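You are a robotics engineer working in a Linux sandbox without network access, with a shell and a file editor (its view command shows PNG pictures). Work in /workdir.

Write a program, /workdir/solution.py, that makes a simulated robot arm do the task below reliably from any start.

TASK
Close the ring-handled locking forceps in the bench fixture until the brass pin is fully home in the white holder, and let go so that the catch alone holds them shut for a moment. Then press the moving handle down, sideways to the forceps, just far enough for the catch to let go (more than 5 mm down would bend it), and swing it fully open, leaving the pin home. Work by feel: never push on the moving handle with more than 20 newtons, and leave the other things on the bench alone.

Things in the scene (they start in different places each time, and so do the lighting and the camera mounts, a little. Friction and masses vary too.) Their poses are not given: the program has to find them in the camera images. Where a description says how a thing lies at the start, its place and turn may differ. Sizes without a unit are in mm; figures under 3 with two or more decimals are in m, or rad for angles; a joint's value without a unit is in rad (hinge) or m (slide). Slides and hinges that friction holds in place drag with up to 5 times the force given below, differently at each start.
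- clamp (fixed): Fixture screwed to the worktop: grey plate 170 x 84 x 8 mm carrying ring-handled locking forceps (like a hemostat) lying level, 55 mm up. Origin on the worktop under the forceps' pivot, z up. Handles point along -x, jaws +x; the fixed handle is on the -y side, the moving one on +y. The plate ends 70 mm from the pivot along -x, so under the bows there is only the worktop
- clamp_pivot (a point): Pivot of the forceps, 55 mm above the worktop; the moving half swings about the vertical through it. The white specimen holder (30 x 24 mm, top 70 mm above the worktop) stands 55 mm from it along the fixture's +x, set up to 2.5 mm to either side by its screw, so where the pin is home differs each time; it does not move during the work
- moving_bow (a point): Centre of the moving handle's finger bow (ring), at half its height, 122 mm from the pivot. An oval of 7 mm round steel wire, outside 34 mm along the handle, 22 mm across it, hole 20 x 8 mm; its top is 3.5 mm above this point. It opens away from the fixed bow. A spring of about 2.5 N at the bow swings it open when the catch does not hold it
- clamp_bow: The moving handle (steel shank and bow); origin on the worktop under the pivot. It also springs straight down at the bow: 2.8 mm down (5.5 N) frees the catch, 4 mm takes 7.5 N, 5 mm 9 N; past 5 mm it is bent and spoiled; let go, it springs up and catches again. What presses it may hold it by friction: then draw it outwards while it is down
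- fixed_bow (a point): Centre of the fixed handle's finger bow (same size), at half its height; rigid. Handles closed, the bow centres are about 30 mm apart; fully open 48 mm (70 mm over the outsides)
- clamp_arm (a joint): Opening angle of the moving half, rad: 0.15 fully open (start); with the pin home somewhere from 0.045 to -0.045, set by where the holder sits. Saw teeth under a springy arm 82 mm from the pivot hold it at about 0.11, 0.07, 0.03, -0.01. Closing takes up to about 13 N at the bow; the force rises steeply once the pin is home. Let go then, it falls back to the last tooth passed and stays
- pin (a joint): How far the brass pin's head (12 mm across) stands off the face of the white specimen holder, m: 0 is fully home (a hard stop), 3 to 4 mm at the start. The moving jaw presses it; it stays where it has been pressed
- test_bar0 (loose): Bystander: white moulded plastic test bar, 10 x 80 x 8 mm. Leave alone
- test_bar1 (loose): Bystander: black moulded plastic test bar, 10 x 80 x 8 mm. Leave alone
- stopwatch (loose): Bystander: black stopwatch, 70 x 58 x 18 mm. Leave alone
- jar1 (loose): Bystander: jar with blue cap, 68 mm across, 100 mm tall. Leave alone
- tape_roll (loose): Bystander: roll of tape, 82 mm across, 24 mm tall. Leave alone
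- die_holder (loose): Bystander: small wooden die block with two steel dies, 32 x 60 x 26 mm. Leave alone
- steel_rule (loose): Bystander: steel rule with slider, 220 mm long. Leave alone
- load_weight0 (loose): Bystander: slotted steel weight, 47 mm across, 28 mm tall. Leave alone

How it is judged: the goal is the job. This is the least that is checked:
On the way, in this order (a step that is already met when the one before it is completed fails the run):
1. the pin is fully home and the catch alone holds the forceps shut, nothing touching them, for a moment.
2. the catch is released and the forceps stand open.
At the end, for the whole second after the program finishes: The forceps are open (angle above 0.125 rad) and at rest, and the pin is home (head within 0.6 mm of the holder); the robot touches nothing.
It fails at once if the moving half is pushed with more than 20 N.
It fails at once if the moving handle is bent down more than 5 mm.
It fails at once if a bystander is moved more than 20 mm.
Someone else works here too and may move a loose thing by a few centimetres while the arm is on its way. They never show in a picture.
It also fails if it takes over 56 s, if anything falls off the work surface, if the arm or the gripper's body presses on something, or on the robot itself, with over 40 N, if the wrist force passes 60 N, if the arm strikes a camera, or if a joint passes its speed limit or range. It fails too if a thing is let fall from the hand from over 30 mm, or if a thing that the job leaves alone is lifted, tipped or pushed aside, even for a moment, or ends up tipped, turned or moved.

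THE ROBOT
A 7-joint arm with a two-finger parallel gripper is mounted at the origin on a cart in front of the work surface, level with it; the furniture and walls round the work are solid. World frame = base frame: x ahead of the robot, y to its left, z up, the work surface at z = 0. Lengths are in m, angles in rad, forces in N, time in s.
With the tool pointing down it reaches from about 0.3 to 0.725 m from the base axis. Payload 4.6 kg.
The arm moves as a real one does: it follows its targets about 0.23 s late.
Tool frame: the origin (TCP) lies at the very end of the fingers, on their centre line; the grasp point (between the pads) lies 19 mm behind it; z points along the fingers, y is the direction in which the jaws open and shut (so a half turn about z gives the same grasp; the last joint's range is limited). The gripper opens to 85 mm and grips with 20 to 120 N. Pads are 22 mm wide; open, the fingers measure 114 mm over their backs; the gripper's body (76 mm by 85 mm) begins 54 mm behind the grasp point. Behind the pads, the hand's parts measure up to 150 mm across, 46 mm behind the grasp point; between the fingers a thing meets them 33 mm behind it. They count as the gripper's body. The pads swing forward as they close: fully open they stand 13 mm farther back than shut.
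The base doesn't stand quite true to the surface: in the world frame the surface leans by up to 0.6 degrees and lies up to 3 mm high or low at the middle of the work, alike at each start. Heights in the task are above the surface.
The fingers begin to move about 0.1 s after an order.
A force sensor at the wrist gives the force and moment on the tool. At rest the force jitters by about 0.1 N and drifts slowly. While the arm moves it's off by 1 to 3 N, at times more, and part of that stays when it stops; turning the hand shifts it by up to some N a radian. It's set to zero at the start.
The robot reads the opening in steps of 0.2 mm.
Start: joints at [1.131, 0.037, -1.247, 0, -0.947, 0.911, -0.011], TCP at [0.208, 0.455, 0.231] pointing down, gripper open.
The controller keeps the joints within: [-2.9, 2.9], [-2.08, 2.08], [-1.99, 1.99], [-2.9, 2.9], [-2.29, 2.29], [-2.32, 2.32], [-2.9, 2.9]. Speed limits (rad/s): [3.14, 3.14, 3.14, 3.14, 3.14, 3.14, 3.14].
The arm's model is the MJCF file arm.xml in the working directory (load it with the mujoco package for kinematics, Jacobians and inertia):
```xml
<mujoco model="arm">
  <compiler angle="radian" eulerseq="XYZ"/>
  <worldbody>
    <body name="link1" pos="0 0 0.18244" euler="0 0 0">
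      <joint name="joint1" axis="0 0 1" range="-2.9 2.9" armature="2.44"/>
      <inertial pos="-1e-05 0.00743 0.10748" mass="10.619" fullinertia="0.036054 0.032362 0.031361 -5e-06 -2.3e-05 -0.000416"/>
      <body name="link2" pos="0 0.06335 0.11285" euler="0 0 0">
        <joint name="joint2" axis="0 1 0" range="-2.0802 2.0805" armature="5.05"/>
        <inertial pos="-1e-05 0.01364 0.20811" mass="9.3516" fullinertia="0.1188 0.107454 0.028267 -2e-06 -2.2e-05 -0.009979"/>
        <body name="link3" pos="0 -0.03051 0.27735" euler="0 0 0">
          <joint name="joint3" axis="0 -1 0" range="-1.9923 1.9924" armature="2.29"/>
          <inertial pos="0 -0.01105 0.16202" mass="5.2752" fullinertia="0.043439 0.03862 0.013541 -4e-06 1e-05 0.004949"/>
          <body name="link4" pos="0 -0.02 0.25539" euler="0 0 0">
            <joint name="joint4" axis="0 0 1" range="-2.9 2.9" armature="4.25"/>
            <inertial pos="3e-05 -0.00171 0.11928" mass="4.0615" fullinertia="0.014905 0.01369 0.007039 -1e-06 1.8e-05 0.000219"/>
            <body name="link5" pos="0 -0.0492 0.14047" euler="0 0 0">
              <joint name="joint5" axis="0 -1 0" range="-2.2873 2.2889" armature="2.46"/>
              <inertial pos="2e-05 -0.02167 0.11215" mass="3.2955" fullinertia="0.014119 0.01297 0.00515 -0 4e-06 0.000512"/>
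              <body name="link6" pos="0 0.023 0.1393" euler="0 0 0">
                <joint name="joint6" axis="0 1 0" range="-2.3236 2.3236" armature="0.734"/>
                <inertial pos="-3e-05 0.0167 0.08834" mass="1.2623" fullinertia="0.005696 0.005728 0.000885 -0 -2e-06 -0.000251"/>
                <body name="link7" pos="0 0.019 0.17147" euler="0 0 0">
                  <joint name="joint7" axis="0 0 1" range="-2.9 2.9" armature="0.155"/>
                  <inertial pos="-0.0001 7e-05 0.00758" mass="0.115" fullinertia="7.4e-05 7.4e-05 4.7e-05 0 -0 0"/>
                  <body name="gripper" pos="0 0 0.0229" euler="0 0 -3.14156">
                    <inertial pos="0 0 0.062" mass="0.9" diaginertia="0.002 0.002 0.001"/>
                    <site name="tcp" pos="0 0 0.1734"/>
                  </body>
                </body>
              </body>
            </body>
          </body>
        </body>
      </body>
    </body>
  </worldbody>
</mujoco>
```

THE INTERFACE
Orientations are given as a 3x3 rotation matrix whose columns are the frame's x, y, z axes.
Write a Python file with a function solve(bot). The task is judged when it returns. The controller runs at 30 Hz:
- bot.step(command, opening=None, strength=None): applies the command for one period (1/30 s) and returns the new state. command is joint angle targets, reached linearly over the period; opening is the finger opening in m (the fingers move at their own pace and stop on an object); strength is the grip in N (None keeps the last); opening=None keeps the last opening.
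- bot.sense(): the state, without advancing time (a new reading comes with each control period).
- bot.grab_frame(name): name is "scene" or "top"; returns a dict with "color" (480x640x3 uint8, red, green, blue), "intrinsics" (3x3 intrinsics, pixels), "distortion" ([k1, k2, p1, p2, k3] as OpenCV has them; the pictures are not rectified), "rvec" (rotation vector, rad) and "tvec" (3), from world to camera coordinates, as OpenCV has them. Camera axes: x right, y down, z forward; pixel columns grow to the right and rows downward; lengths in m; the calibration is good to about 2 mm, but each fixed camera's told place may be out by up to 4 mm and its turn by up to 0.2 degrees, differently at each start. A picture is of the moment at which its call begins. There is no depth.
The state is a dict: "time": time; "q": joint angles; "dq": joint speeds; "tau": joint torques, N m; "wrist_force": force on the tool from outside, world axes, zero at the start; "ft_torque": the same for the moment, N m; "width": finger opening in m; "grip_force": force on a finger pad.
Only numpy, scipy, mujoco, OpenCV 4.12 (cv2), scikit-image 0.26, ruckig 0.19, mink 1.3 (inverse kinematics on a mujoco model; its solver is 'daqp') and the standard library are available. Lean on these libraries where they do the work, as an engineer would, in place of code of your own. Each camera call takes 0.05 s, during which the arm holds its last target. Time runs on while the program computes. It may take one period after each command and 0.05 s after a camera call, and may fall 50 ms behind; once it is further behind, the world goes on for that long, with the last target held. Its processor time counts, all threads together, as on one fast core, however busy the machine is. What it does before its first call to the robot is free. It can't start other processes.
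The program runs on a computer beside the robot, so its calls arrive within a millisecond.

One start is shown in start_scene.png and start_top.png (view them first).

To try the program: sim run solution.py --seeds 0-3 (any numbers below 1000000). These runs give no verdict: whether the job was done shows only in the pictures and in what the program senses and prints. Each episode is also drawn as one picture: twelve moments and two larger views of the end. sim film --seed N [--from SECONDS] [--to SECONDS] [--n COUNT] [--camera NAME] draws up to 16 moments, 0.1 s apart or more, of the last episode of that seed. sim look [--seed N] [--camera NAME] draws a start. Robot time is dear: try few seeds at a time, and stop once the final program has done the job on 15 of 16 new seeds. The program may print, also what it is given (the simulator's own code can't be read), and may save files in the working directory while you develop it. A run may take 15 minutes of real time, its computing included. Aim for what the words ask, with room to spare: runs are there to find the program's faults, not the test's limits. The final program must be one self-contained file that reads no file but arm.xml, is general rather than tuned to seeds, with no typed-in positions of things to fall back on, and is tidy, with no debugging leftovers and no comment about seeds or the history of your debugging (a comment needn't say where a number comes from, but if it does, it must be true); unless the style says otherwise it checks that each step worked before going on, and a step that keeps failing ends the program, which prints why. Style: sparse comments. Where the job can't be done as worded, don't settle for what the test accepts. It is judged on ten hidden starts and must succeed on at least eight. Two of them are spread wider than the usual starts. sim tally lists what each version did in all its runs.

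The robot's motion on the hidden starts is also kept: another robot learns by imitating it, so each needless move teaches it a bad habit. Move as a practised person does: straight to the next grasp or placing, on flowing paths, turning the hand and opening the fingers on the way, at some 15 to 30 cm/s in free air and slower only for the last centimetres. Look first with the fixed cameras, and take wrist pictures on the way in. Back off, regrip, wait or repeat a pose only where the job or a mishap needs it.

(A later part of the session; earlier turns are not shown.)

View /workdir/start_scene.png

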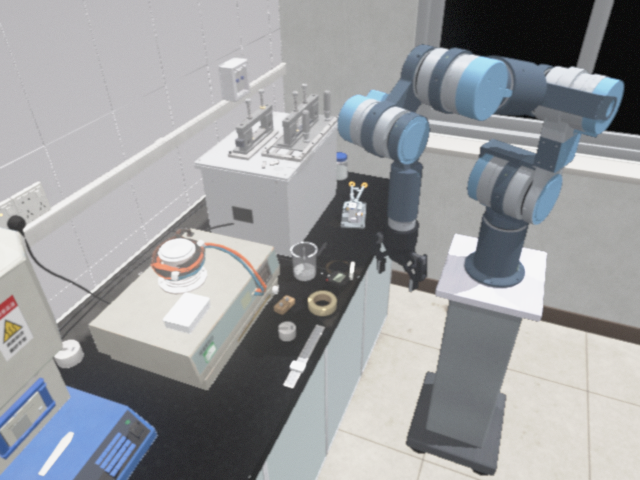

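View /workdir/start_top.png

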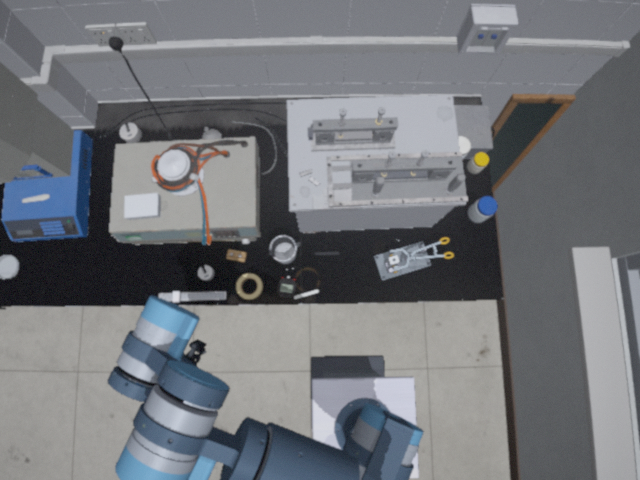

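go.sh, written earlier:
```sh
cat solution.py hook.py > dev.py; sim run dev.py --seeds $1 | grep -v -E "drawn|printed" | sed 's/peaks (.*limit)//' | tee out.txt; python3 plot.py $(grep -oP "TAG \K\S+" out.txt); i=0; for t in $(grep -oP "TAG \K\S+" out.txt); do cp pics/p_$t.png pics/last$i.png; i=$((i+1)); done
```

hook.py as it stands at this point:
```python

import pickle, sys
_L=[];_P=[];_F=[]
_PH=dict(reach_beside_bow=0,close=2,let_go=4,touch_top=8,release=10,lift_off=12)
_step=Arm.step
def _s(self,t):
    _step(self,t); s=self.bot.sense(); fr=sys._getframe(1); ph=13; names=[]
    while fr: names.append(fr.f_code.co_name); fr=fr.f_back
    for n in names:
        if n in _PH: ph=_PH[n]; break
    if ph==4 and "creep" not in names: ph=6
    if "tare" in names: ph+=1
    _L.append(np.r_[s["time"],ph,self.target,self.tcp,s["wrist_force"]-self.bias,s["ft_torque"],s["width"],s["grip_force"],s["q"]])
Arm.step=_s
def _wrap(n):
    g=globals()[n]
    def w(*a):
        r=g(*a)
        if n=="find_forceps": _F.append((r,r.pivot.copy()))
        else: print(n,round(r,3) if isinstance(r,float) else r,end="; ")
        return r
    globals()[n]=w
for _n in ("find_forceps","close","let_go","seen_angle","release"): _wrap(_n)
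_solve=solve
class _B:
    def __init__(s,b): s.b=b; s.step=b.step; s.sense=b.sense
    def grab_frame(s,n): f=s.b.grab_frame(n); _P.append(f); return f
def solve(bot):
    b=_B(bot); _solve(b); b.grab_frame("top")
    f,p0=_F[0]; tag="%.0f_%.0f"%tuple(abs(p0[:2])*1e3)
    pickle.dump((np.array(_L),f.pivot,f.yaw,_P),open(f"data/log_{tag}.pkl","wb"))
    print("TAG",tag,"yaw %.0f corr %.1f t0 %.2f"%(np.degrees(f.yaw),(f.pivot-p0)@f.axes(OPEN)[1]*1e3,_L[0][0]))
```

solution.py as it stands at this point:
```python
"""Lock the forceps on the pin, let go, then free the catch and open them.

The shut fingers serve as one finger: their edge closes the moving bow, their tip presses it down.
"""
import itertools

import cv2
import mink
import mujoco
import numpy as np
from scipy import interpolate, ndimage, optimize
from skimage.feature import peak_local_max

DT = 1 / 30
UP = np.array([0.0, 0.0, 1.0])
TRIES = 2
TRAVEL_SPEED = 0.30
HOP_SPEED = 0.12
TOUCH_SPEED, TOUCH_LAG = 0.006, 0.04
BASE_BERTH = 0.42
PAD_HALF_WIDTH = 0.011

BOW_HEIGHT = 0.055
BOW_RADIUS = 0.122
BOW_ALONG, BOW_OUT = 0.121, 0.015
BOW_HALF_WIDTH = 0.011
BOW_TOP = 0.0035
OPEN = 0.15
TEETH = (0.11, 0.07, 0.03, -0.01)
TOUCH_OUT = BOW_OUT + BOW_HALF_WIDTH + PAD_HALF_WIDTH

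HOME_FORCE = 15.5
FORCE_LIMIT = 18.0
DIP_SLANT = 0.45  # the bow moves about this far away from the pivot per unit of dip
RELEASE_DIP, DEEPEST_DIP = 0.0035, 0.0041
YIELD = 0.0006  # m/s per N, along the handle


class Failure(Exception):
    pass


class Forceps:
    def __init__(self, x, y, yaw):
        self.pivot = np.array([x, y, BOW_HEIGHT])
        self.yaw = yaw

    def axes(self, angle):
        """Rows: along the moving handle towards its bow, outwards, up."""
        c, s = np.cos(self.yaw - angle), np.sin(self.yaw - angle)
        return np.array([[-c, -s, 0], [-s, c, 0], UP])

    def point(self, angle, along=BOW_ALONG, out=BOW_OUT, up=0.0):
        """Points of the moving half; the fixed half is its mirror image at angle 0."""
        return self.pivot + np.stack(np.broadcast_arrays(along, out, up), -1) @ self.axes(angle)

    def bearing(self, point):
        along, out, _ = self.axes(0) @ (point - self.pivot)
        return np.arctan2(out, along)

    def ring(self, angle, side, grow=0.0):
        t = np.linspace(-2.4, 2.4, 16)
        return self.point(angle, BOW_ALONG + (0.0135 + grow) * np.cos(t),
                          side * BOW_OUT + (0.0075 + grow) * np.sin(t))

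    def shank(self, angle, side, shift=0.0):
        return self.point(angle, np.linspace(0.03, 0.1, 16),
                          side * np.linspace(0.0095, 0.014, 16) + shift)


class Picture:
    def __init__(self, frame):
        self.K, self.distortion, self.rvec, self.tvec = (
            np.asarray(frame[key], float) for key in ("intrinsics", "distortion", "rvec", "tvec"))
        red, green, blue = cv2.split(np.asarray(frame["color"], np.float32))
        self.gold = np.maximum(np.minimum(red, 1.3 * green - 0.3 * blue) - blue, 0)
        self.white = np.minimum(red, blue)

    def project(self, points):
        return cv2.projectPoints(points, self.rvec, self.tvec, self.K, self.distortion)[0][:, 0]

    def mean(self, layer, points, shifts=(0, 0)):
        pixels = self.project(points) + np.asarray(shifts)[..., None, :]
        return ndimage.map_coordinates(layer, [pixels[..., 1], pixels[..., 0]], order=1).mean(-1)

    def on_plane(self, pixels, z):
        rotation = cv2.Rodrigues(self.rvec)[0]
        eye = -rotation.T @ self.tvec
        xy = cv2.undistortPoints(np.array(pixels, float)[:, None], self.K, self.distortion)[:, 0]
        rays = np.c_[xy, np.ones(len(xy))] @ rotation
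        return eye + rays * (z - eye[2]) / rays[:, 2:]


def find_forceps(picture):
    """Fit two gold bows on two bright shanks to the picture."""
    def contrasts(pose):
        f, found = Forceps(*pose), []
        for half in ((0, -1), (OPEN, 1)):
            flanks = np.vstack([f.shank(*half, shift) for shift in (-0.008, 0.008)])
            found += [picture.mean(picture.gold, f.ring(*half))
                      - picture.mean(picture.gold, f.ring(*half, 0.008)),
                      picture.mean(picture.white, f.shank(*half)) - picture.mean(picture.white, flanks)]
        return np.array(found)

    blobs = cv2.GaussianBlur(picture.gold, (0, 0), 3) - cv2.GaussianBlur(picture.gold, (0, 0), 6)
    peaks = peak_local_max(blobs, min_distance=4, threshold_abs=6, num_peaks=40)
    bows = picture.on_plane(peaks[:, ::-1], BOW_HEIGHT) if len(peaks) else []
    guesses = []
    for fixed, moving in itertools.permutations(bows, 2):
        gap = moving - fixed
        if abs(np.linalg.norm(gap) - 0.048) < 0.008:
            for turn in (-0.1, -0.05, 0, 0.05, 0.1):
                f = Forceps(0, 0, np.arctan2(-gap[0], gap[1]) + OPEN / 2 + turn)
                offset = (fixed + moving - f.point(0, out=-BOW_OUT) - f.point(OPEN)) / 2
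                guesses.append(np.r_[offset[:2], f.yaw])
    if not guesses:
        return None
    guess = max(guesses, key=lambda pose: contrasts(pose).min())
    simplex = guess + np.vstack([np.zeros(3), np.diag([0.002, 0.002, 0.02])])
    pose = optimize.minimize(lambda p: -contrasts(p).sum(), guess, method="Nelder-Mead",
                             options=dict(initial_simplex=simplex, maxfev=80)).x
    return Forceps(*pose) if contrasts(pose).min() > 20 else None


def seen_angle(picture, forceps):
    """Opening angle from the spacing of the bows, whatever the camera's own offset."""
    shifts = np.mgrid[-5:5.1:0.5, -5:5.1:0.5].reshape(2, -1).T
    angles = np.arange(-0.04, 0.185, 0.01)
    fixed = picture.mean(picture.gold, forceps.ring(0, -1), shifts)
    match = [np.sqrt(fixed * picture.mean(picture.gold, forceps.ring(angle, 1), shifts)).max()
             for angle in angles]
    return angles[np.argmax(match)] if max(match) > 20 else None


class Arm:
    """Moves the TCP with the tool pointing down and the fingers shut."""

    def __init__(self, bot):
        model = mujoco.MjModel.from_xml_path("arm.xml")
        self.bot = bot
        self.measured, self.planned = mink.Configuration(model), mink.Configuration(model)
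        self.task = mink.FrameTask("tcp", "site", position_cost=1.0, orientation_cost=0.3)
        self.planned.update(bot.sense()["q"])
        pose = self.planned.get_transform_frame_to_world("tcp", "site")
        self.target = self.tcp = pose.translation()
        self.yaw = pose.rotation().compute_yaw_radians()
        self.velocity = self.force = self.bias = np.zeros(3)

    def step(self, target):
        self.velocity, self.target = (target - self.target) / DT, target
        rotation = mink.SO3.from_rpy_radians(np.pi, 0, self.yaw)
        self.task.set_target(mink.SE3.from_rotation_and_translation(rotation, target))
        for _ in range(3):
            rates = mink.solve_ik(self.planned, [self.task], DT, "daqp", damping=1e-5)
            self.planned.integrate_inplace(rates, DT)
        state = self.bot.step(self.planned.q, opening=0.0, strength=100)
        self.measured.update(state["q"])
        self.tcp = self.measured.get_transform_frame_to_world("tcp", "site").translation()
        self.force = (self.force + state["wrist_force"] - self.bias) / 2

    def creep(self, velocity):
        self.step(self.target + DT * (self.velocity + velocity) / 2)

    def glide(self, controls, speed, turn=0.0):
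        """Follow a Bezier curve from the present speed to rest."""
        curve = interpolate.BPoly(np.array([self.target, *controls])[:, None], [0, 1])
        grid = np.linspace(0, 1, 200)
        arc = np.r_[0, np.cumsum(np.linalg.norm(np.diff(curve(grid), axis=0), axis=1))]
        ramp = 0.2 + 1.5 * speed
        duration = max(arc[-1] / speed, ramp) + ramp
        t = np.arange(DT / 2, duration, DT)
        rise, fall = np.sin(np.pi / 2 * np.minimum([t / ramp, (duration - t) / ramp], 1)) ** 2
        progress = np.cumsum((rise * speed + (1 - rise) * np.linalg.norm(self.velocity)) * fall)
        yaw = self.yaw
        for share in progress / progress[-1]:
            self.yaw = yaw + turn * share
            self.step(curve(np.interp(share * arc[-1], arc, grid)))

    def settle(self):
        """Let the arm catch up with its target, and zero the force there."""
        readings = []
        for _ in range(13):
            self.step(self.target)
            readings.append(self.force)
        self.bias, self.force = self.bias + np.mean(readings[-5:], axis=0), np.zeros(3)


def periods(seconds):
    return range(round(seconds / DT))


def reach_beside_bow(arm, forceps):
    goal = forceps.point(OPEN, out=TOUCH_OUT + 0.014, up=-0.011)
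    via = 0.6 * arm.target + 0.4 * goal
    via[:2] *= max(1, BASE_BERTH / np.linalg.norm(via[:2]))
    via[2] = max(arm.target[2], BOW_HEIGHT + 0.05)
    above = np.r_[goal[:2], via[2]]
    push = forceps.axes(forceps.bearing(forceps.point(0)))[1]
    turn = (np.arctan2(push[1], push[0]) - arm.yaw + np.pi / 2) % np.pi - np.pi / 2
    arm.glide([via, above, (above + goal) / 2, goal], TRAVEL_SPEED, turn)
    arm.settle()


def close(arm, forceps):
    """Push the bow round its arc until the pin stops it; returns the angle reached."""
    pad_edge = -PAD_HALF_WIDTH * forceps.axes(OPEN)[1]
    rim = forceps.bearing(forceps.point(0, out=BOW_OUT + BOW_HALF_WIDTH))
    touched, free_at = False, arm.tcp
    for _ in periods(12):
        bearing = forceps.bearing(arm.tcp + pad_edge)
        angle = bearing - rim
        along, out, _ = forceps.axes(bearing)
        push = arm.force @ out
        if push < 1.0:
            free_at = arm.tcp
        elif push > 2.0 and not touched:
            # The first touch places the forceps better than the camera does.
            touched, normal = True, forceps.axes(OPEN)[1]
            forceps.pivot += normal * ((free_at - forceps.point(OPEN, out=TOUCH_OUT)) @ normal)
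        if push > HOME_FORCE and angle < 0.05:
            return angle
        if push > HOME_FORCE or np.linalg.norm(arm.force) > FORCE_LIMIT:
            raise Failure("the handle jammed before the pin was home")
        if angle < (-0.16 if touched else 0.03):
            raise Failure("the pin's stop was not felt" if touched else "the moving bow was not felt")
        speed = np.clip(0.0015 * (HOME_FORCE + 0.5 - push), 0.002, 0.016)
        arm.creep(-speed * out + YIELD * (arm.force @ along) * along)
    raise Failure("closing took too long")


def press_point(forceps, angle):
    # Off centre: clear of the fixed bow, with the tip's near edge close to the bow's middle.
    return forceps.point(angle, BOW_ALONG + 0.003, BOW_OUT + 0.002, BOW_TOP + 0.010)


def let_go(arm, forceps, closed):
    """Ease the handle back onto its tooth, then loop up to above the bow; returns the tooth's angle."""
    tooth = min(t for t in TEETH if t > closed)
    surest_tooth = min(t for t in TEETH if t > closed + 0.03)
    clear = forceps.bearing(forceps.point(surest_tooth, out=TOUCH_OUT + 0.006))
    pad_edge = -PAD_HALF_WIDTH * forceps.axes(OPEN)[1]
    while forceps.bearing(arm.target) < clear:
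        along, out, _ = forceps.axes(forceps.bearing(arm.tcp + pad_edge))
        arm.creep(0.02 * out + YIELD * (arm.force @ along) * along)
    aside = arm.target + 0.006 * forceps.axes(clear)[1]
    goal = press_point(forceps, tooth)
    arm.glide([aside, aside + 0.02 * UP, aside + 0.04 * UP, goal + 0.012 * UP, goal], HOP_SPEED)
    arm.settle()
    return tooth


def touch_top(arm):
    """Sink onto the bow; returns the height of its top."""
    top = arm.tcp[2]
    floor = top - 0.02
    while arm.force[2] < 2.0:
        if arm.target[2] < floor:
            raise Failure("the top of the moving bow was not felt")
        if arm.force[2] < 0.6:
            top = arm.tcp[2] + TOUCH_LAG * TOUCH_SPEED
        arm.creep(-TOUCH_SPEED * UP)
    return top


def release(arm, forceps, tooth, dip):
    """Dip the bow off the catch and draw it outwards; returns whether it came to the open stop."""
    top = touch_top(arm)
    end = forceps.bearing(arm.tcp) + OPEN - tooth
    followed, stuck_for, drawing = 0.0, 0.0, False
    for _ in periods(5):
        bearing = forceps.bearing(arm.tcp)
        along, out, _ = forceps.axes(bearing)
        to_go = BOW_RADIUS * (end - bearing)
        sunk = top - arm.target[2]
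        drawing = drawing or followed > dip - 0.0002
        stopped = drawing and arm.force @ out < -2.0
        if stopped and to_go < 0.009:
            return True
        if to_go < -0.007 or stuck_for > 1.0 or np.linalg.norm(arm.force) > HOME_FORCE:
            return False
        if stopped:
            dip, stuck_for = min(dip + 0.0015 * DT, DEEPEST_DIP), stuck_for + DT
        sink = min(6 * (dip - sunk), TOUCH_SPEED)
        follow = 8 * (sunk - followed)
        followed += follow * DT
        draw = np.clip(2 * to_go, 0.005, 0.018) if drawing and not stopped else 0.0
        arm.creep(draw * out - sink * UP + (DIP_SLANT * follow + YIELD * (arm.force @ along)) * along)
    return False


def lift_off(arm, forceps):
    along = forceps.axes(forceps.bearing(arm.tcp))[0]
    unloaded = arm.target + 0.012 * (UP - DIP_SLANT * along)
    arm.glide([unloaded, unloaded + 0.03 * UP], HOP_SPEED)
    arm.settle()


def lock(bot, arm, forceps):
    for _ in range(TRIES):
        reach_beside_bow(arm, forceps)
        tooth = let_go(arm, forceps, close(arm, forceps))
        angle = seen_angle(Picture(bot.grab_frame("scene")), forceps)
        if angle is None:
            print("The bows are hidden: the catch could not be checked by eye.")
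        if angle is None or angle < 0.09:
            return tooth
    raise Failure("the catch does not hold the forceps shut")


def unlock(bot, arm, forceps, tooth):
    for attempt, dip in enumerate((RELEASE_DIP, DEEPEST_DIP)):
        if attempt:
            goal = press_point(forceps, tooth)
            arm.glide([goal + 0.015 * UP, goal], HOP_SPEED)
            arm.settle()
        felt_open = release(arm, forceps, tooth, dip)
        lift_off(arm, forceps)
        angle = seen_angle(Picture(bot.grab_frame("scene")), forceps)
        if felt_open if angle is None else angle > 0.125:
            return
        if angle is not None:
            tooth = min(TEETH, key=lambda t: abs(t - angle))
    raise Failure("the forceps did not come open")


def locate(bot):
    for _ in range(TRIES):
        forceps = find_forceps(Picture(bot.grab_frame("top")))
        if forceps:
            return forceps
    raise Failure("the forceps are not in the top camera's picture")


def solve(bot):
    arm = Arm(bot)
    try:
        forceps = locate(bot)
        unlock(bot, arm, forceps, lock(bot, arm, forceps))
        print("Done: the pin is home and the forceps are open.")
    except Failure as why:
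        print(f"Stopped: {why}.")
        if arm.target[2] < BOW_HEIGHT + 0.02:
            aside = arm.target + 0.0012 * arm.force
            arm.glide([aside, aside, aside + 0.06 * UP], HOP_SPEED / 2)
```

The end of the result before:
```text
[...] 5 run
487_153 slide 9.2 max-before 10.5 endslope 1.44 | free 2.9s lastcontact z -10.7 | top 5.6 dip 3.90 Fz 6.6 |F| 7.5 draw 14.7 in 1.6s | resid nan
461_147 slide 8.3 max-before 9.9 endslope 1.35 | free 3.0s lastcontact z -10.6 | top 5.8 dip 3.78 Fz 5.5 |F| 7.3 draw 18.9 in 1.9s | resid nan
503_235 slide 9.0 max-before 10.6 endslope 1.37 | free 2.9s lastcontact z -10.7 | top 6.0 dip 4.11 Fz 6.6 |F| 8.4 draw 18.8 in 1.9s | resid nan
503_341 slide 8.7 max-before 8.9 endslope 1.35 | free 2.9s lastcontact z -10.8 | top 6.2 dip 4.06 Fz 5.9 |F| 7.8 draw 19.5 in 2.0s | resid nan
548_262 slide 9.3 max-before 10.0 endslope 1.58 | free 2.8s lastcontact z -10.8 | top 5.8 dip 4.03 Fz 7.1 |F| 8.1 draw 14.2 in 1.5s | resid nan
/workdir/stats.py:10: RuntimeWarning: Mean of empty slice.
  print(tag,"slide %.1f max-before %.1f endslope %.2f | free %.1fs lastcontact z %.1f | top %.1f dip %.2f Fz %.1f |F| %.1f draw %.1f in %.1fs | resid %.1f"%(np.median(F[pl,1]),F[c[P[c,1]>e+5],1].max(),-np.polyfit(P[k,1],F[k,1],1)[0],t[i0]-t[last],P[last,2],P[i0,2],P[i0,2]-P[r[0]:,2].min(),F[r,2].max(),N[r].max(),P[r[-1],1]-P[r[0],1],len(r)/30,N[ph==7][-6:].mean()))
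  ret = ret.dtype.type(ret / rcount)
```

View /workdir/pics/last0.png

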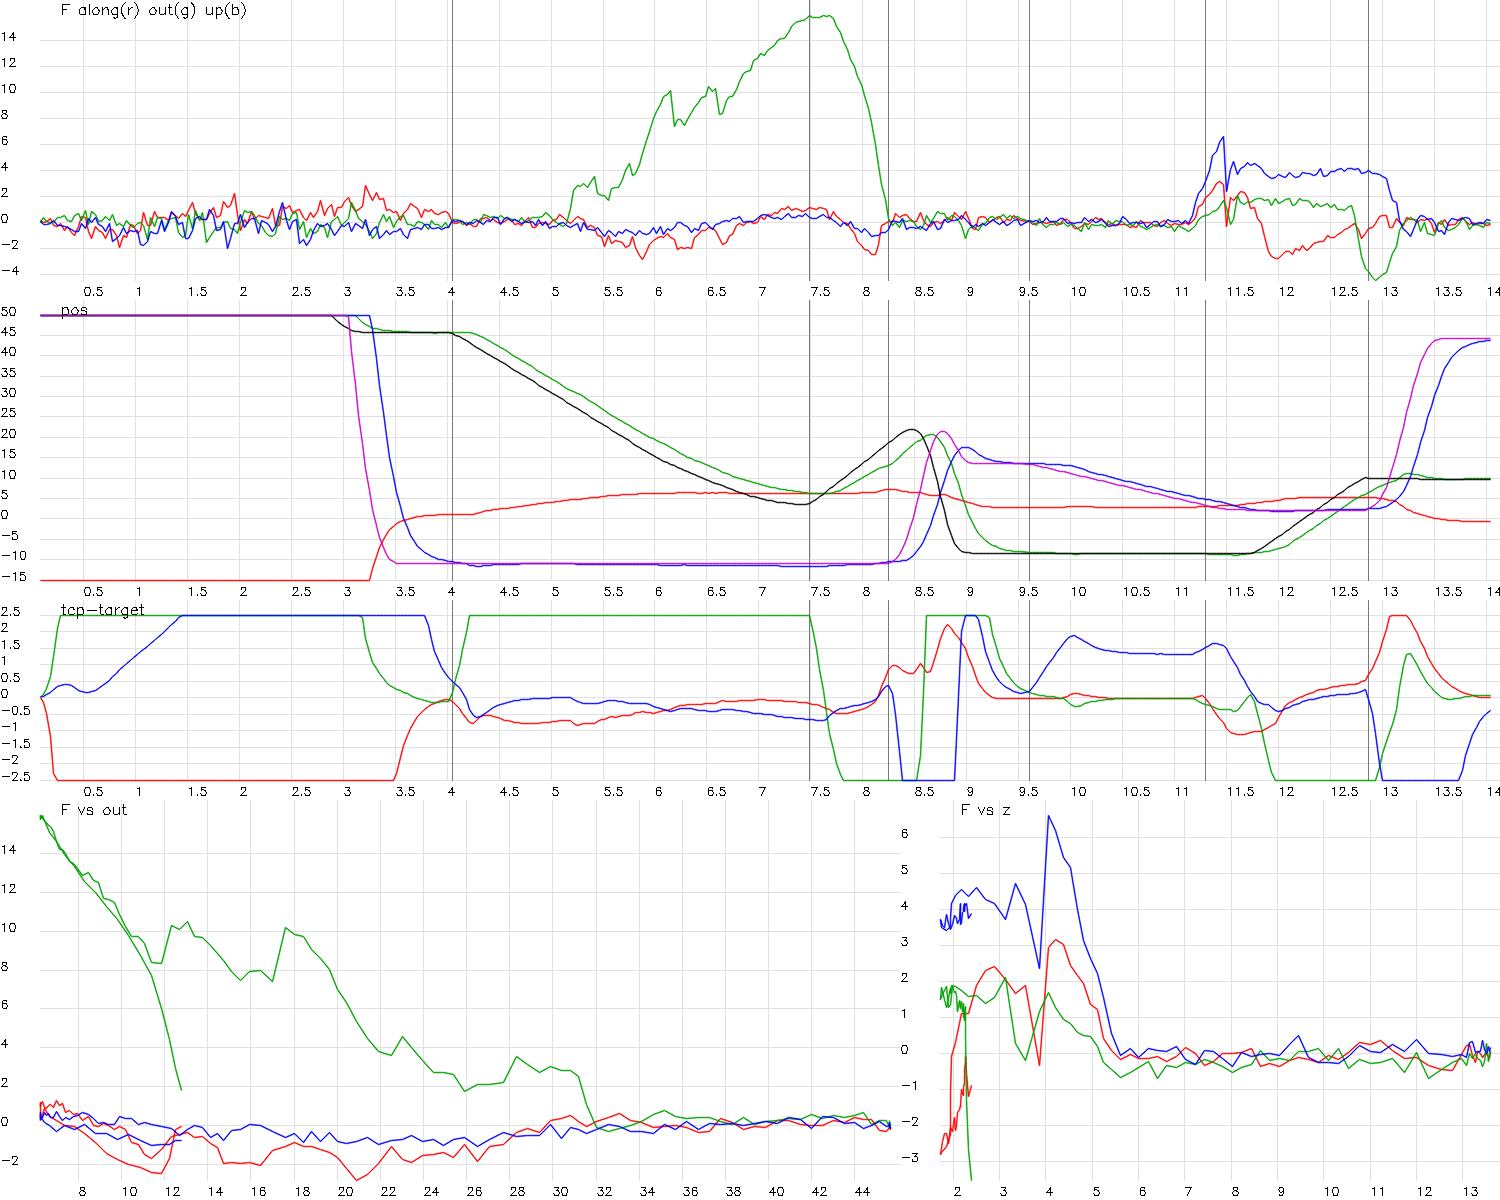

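```bash
cd /workdir; sed -i 's/"tare" in/"settle" in/' hook.py
cat > pin.py <<'E'
import sys,pickle
from solution import *
rows=[]
for tag in sys.argv[1:]:
    L,piv,yaw,pics=pickle.load(open(f"data/log_{tag}.pkl","rb"))
    f=find_forceps(Picture(pics[0])); ims=[];c=[]
    for fr in (pics[0],pics[-1]):
        p=Picture(fr); X,Y=np.meshgrid(np.arange(-.085,.145,.001),np.arange(-.045,.05,.001))
        uv=p.project(f.point(0,X,Y).reshape(-1,3)).reshape(*X.shape,2).astype(np.float32)
        ims.append(cv2.resize(cv2.remap(fr["color"],uv,None,cv2.INTER_CUBIC)[...,::-1],None,fx=2,fy=2,interpolation=cv2.INTER_CUBIC))
        g=np.maximum(cv2.remap(p.gold,uv,None,cv2.INTER_LINEAR)-8,0)*((abs(X+.056)<.01)&(Y<-.008)&(Y>-.028)); c.append((g.sum(),(g*Y).sum()/(g.sum()+1e-9)*1e3))
    print(tag,"brass seen %.0f -> %.0f, centre %.1f -> %.1f"%(c[0][0],c[1][0],c[0][1],c[1][1])); rows.append(np.hstack(ims))
if len(rows)%2: rows.append(rows[0]*0)
cv2.imwrite("pics/pin.png",np.vstack([np.hstack(rows[i:i+2]) for i in range(0,len(rows),2)]))
E
python3 pin.py $(grep -oP "TAG \K\S+" out.txt)
cat > ik.py <<'E'
from solution import *
class B:
    def __init__(s): s.Q=[np.array([1.131,.037,-1.247,0,-.947,.911,-.011])]
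    def sense(s): return dict(q=s.Q[-1],wrist_force=np.zeros(3))
    def step(s,q,**k): s.Q.append(np.array(q)); return s.sense()
for x,y,w in itertools.product((.42,.57),(.05,-.40),(70,140)):
    b=B();a=Arm(b);reach_beside_bow(a,Forceps(x,y,np.radians(w)));Q=np.array(b.Q)
    print(x,y,w,"err %.4f vmax %.2f"%(np.linalg.norm(a.tcp-a.target),abs(np.diff(Q,axis=0)).max()*30),Q[-1].round(2),abs(Q).max(0).round(2))
E
python3 ik.py
(cat solution.py; echo "RELEASE_DIP=0.0018"; cat hook.py) > inj.py; sim run inj.py --seeds 8 | grep -v drawn
(cat solution.py; cat <<'E'
_sa=seen_angle; _rel=release; _n0=[0]
def release(arm,f,t,d):
    _n0[0]+=1
    return False if _n0[0]==1 else _rel(arm,f,t,d)
_cl=close; _n1=[0]
def close(arm,f):
    _n1[0]+=1
    return -0.05 if _n1[0]==1 else _cl(arm,f)
E
cat hook.py) > inj2.py; sim run inj2.py --seeds 9 | grep -v drawn
```

View /workdir/pics/pin.png

View /workdir/pics/last3.png

```text
487_153 brass seen 1705 -> 310, centre -17.8 -> -15.7
461_147 brass seen 3393 -> 559, centre -16.2 -> -13.8
503_235 brass seen 2529 -> 118, centre -16.1 -> -14.0
503_341 brass seen 1393 -> 172, centre -14.7 -> -12.7
548_262 brass seen 3004 -> 412, centre -18.4 -> -16.6
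0.42 0.05 70 err 0.0000 vmax 1.67 [-0.12 -0.42 -1.99 -0.   -1.31  0.25 -2.79] [1.13 0.56 1.99 0.   1.31 0.91 2.79]
0.42 0.05 140 err 0.0000 vmax 0.76 [-0.17 -0.   -1.68  0.   -0.9   0.56 -0.92] [1.13 0.29 1.68 0.   1.11 0.91 0.95]
0.42 -0.4 70 err 0.0792 vmax 103.56 [-0.58  0.78 -1.02 -0.4  -2.29 -1.03 -2.9 ] [1.13 1.25 1.99 0.44 2.29 2.21 2.9 ]
0.42 -0.4 140 err 0.0000 vmax 0.84 [-0.86  0.74 -0.85  0.   -0.57  0.98 -1.61] [1.13 0.74 1.59 0.   1.18 1.05 1.62]
0.57 0.05 70 err 0.0000 vmax 1.45 [-0.08  0.   -1.68 -0.   -0.9   0.56 -2.75] [1.13 0.26 1.68 0.   1.1  0.91 2.75]
0.57 0.05 140 err 0.0000 vmax 0.68 [-0.13  0.46 -1.2   0.   -0.7   0.79 -0.88] [1.13 0.46 1.41 0.   1.04 0.91 0.9 ]
0.57 -0.4 70 err 0.0955 vmax 93.90 [-0.72  0.56 -1.72 -0.37  1.46  2.27 -2.9 ] [1.13 0.56 1.95 0.37 2.16 2.32 2.9 ]
0.57 -0.4 140 err 0.0019 vmax 13.44 [-0.72  1.36 -0.1   0.   -0.    1.68 -1.47] [1.13 1.56 1.54 0.   1.13 1.87 1.48]
seed 8: ran (15.87 s)
  peaks (forces smoothed over 0.04 s; joint_speed as a share of its limit): {'wrist_N': 15.7, 'joint_speed': 0.25}
  printed:
    close -0.092; let_go -0.01; seen_angle 0.0; release True; seen_angle 0.15; Done: the pin is home and the forceps are open.
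    TAG 481_139 yaw 116 corr -1.6 t0 0.08
1 run
seed 9: ran (21.53 s)
  peaks (forces smoothed over 0.04 s; joint_speed as a share of its limit): {'wrist_N': 15.92, 'joint_speed': 0.25}
  printed:
    close -0.05; let_go -0.01; seen_angle 0.16; close -0.045; let_go -0.01; seen_angle 0.02; release False; seen_angle 0.02; release True; seen_angle 0.15; Done: the pin is home and the forceps are open.
    TAG 521_286 yaw 116 corr 4.7 t0 0.08
1 run
```

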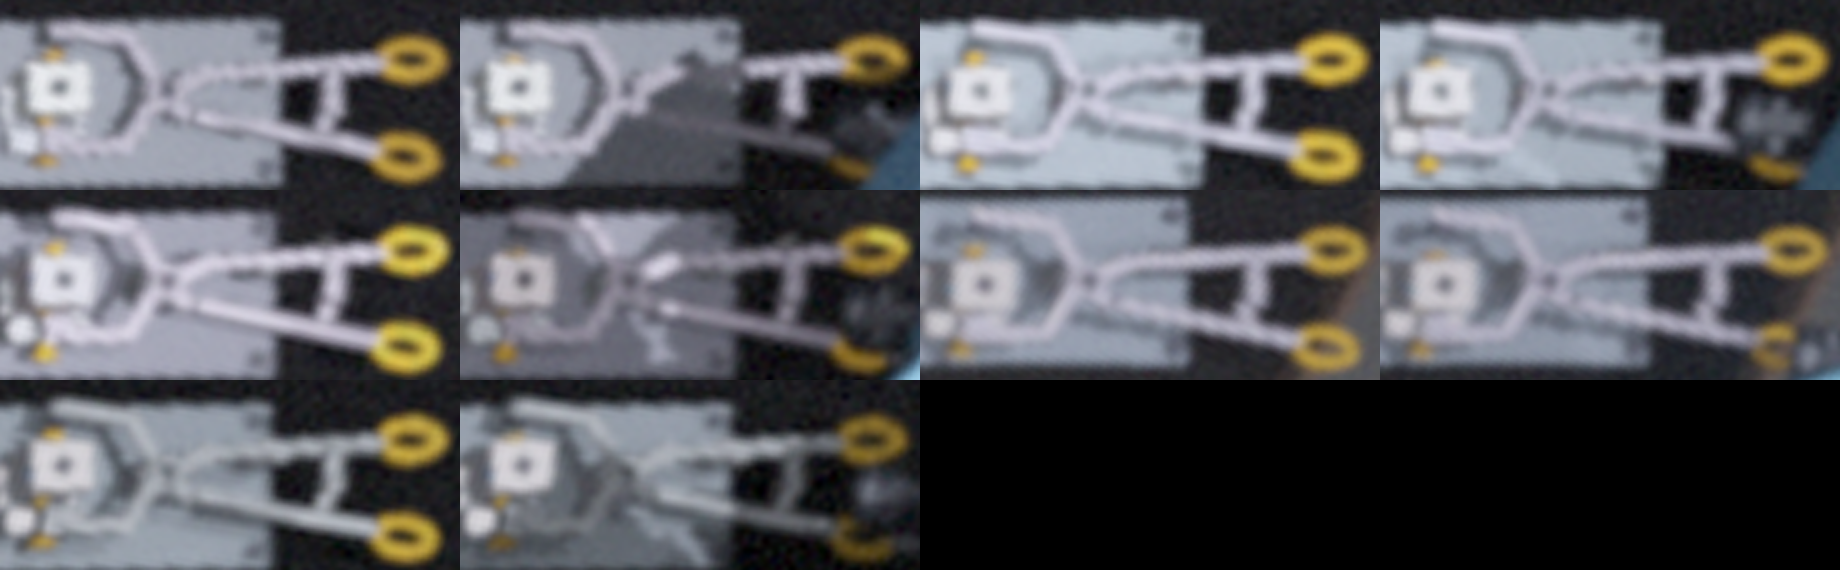

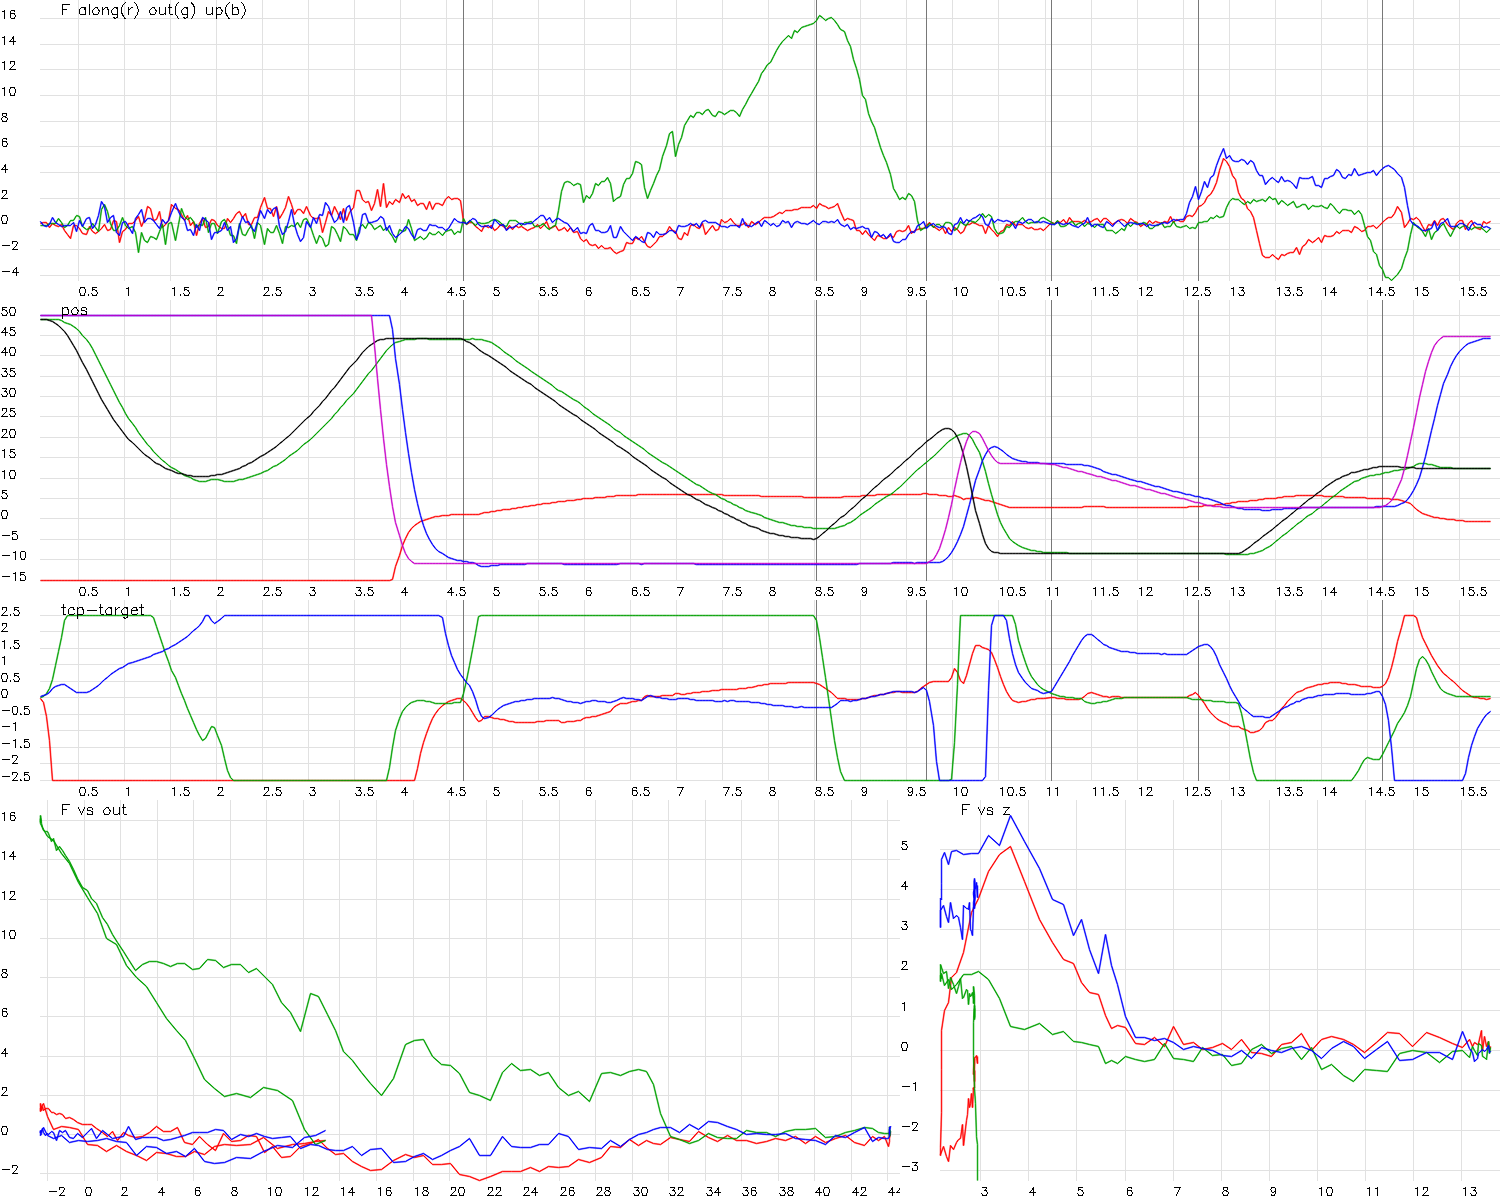

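```bash
cd /workdir; python3 - <<'E'
s=open("solution.py").read()
def rep(a,b):
    global s
    assert a in s,a
    s=s.replace(a,b)
rep("""    turn = (np.arctan2(push[1], push[0]) - arm.yaw + np.pi / 2) % np.pi - np.pi / 2
    arm.glide([via, above, (above + goal) / 2, goal], TRAVEL_SPEED, turn)
""","""    arm.glide([via, above, (above + goal) / 2, goal], TRAVEL_SPEED, arm.turn_towards(push, goal))
""")
rep("""    def settle(self):""",'''    def turn_towards(self, direction, goal):
        """Least turn that lines the tool's x up with the direction and leaves the last joint room."""
        turns = (azimuth(direction) - self.yaw) % np.pi + np.pi * np.arange(-2, 2)
        last_joint = self.planned.q[6] + azimuth(goal) - azimuth(self.target) - turns
        return min(turns[abs(last_joint) < 2.2], key=abs)

    def settle(self):''')
rep("def periods(seconds):","def azimuth(vector):\n    return np.arctan2(vector[1], vector[0])\n\n\ndef periods(seconds):")
rep("BASE_BERTH = 0.42\n","BASE_BERTH, REACH = 0.42, 0.79\n")
rep("    via = 0.6 *","    if np.linalg.norm(goal[:2]) > REACH:\n        raise Failure(\"the forceps are out of reach\")\n    via = 0.6 *")
rep("        self.bot = bot\n","        model.jnt_range *= 0.97\n        self.bot = bot\n")
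open("solution.py","w").write(s)
E
sed -i 's/(.05,-.40),(70,140)/(.05,-.36),(60,80,140)/' ik.py; python3 ik.py && bash go.sh 100-107 && python3 pin.py $(grep -oP "TAG \K\S+" out.txt)
```

View /workdir/pics/pin.png

```text
0.42 0.05 60 err 0.0000 vmax 1.65 [-0.06 -0.35 -1.93  0.   -1.53  0.03  0.59] [1.13 0.6  1.93 0.   1.53 0.91 0.59]
0.42 0.05 80 err 0.0000 vmax 1.26 [-0.16 -0.34 -1.93  0.   -1.31  0.24  0.14] [1.13 0.52 1.93 0.   1.31 0.91 0.14]
0.42 0.05 140 err 0.0000 vmax 0.76 [-0.17 -0.   -1.68  0.   -0.9   0.56 -0.92] [1.13 0.29 1.68 0.   1.11 0.91 0.95]
0.42 -0.36 60 err 0.0000 vmax 0.95 [-0.96  0.16 -1.52  0.   -0.83  0.63 -0.31] [1.13 0.53 1.69 0.   1.25 0.91 0.5 ]
0.42 -0.36 80 err 0.0000 vmax 0.91 [-0.95  0.3  -1.37  0.   -0.77  0.7  -0.65] [1.13 0.49 1.66 0.   1.23 0.91 0.78]
0.42 -0.36 140 err 0.0000 vmax 0.83 [-0.82  0.64 -0.99  0.   -0.62  0.9  -1.57] [1.13 0.64 1.59 0.   1.17 0.98 1.58]
0.57 0.05 60 err 0.0000 vmax 0.74 [-0.04 -0.04 -1.72  0.   -0.92  0.55  0.61] [1.13 0.27 1.72 0.   1.1  0.91 0.61]
0.57 0.05 80 err 0.0000 vmax 0.74 [-0.11  0.06 -1.63  0.   -0.88  0.58  0.19] [1.13 0.25 1.63 0.   1.1  0.91 0.19]
0.57 0.05 140 err 0.0000 vmax 0.68 [-0.13  0.46 -1.2   0.   -0.7   0.79 -0.88] [1.13 0.46 1.41 0.   1.04 0.91 0.9 ]
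0.57 -0.36 60 err 0.0000 vmax 0.82 [-0.76  0.47 -1.18  0.   -0.69  0.8  -0.11] [1.13 0.47 1.59 0.   1.17 0.91 0.36]
0.57 -0.36 80 err 0.0000 vmax 0.82 [-0.77  0.62 -1.    0.   -0.62  0.89 -0.47] [1.13 0.62 1.58 0.   1.16 0.97 0.63]
0.57 -0.36 140 err 0.0000 vmax 1.08 [-0.68  1.13 -0.36 -0.   -0.33  1.32 -1.43] [1.13 1.13 1.53 0.   1.13 1.4  1.44]
seed 100: ran (16.67 s)
  : {'wrist_N': 16.02, 'joint_speed': 0.25}
    close -0.086; let_go -0.01; seen_angle -0.01; release True; seen_angle 0.15; Done: the pin is home and the forceps are open.
    TAG 528_230 yaw 93 corr -1.0 t0 0.08
seed 101: ran (16.67 s)
  : {'wrist_N': 15.66, 'joint_speed': 0.25}
    close -0.099; let_go -0.01; seen_angle -0.01; release True; seen_angle 0.14; Done: the pin is home and the forceps are open.
    TAG 542_236 yaw 94 corr 1.2 t0 0.08
seed 102: ran (16.07 s)
  : {'wrist_N': 15.72, 'joint_speed': 0.27}
    close -0.069; let_go -0.01; seen_angle -0.01; release True; seen_angle 0.14; Done: the pin is home and the forceps are open.
    TAG 480_331 yaw 99 corr 5.6 t0 0.08
seed 103: ran (16.48 s, 0.05 s of it while the program computed)
  : {'wrist_N': 16.13, 'joint_speed': 0.24}
    close -0.104; let_go -0.01; seen_angle 0.0; release True; seen_angle 0.15; Done: the pin is home and the forceps are open.
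    TAG 552_237 yaw 119 corr 3.6 t0 0.13
seed 104: ran (16.1 s)
  : {'wrist_N': 16.07, 'joint_speed': 0.26}
    close -0.062; let_go -0.01; seen_angle 0.02; release True; seen_angle 0.17; Done: the pin is home and the forceps are open.
    TAG 476_221 yaw 96 corr -3.7 t0 0.08
seed 105: ran (16.15 s, 0.05 s of it while the program computed)
  : {'wrist_N': 16.01, 'joint_speed': 0.24}
    close -0.095; let_go -0.01; seen_angle -0.01; release True; seen_angle 0.14; Done: the pin is home and the forceps are open.
    TAG 533_132 yaw 108 corr 3.1 t0 0.13
seed 106: ran (17.22 s, 0.06 s of it while the program computed)
  : {'wrist_N': 16.17, 'joint_speed': 0.26}
    close -0.117; let_go -0.01; seen_angle 0.0; release True; seen_angle 0.15; Done: the pin is home and the forceps are open.
    TAG 485_222 yaw 106 corr -3.7 t0 0.14
seed 107: ran (17.15 s, 0.05 s of it while the program computed)
  : {'wrist_N': 16.24, 'joint_speed': 0.26}
    close -0.123; let_go -0.01; seen_angle -0.01; release True; seen_angle 0.14; Done: the pin is home and the forceps are open.
    TAG 490_275 yaw 115 corr -0.0 t0 0.13
8 run
528_230 slide 7.7 max-before 9.9 endslope 1.43 | free 3.0s lastcontact z -10.8 | top 5.8 dip 4.04 Fz 6.5 |F| 8.2 draw 19.6 in 2.0s | resid 0.7
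542_236 slide 8.9 max-before 10.4 endslope 1.31 | free 3.0s lastcontact z -10.7 | top 5.8 dip 3.90 Fz 6.1 |F| 7.5 draw 19.0 in 1.9s | resid 0.2
480_331 slide 9.0 max-before 11.7 endslope 1.50 | free 2.3s lastcontact z 3.6 | top 6.4 dip 4.16 Fz 6.4 |F| 9.1 draw 18.3 in 1.8s | resid 0.8
552_237 slide 9.0 max-before 9.1 endslope 1.61 | free 2.4s lastcontact z 3.5 | top 5.4 dip 3.96 Fz 7.0 |F| 9.4 draw 17.9 in 1.8s | resid 0.3
476_221 slide 9.5 max-before 10.5 endslope 1.49 | free 2.9s lastcontact z -10.9 | top 5.8 dip 3.95 Fz 6.1 |F| 7.3 draw 15.2 in 1.6s | resid 0.4
533_132 slide 9.0 max-before 10.9 endslope 1.62 | free 2.9s lastcontact z -10.7 | top 5.6 dip 4.06 Fz 6.4 |F| 8.0 draw 18.2 in 1.8s | resid 0.3
485_222 slide 9.0 max-before 9.2 endslope 1.32 | free 3.0s lastcontact z -10.8 | top 5.8 dip 3.88 Fz 6.9 |F| 8.8 draw 19.4 in 2.0s | resid 0.3
490_275 slide 8.5 max-before 8.9 endslope 1.70 | free 3.0s lastcontact z -10.8 | top 6.0 dip 4.14 Fz 6.0 |F| 8.2 draw 19.7 in 2.0s | resid 0.4
528_230 brass seen 2428 -> 144, centre -18.1 -> -14.8
542_236 brass seen 2147 -> 0, centre -16.6 -> 0.0
480_331 brass seen 1912 -> 459, centre -18.6 -> -15.7
552_237 brass seen 2794 -> 159, centre -15.2 -> -12.7
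476_221 brass seen 2578 -> 340, centre -20.7 -> -18.8
533_132 brass seen 2986 -> 509, centre -17.1 -> -14.1
485_222 brass seen 1033 -> 98, centre -16.2 -> -13.4
490_275 brass seen 1713 -> 107, centre -14.2 -> -12.0
```

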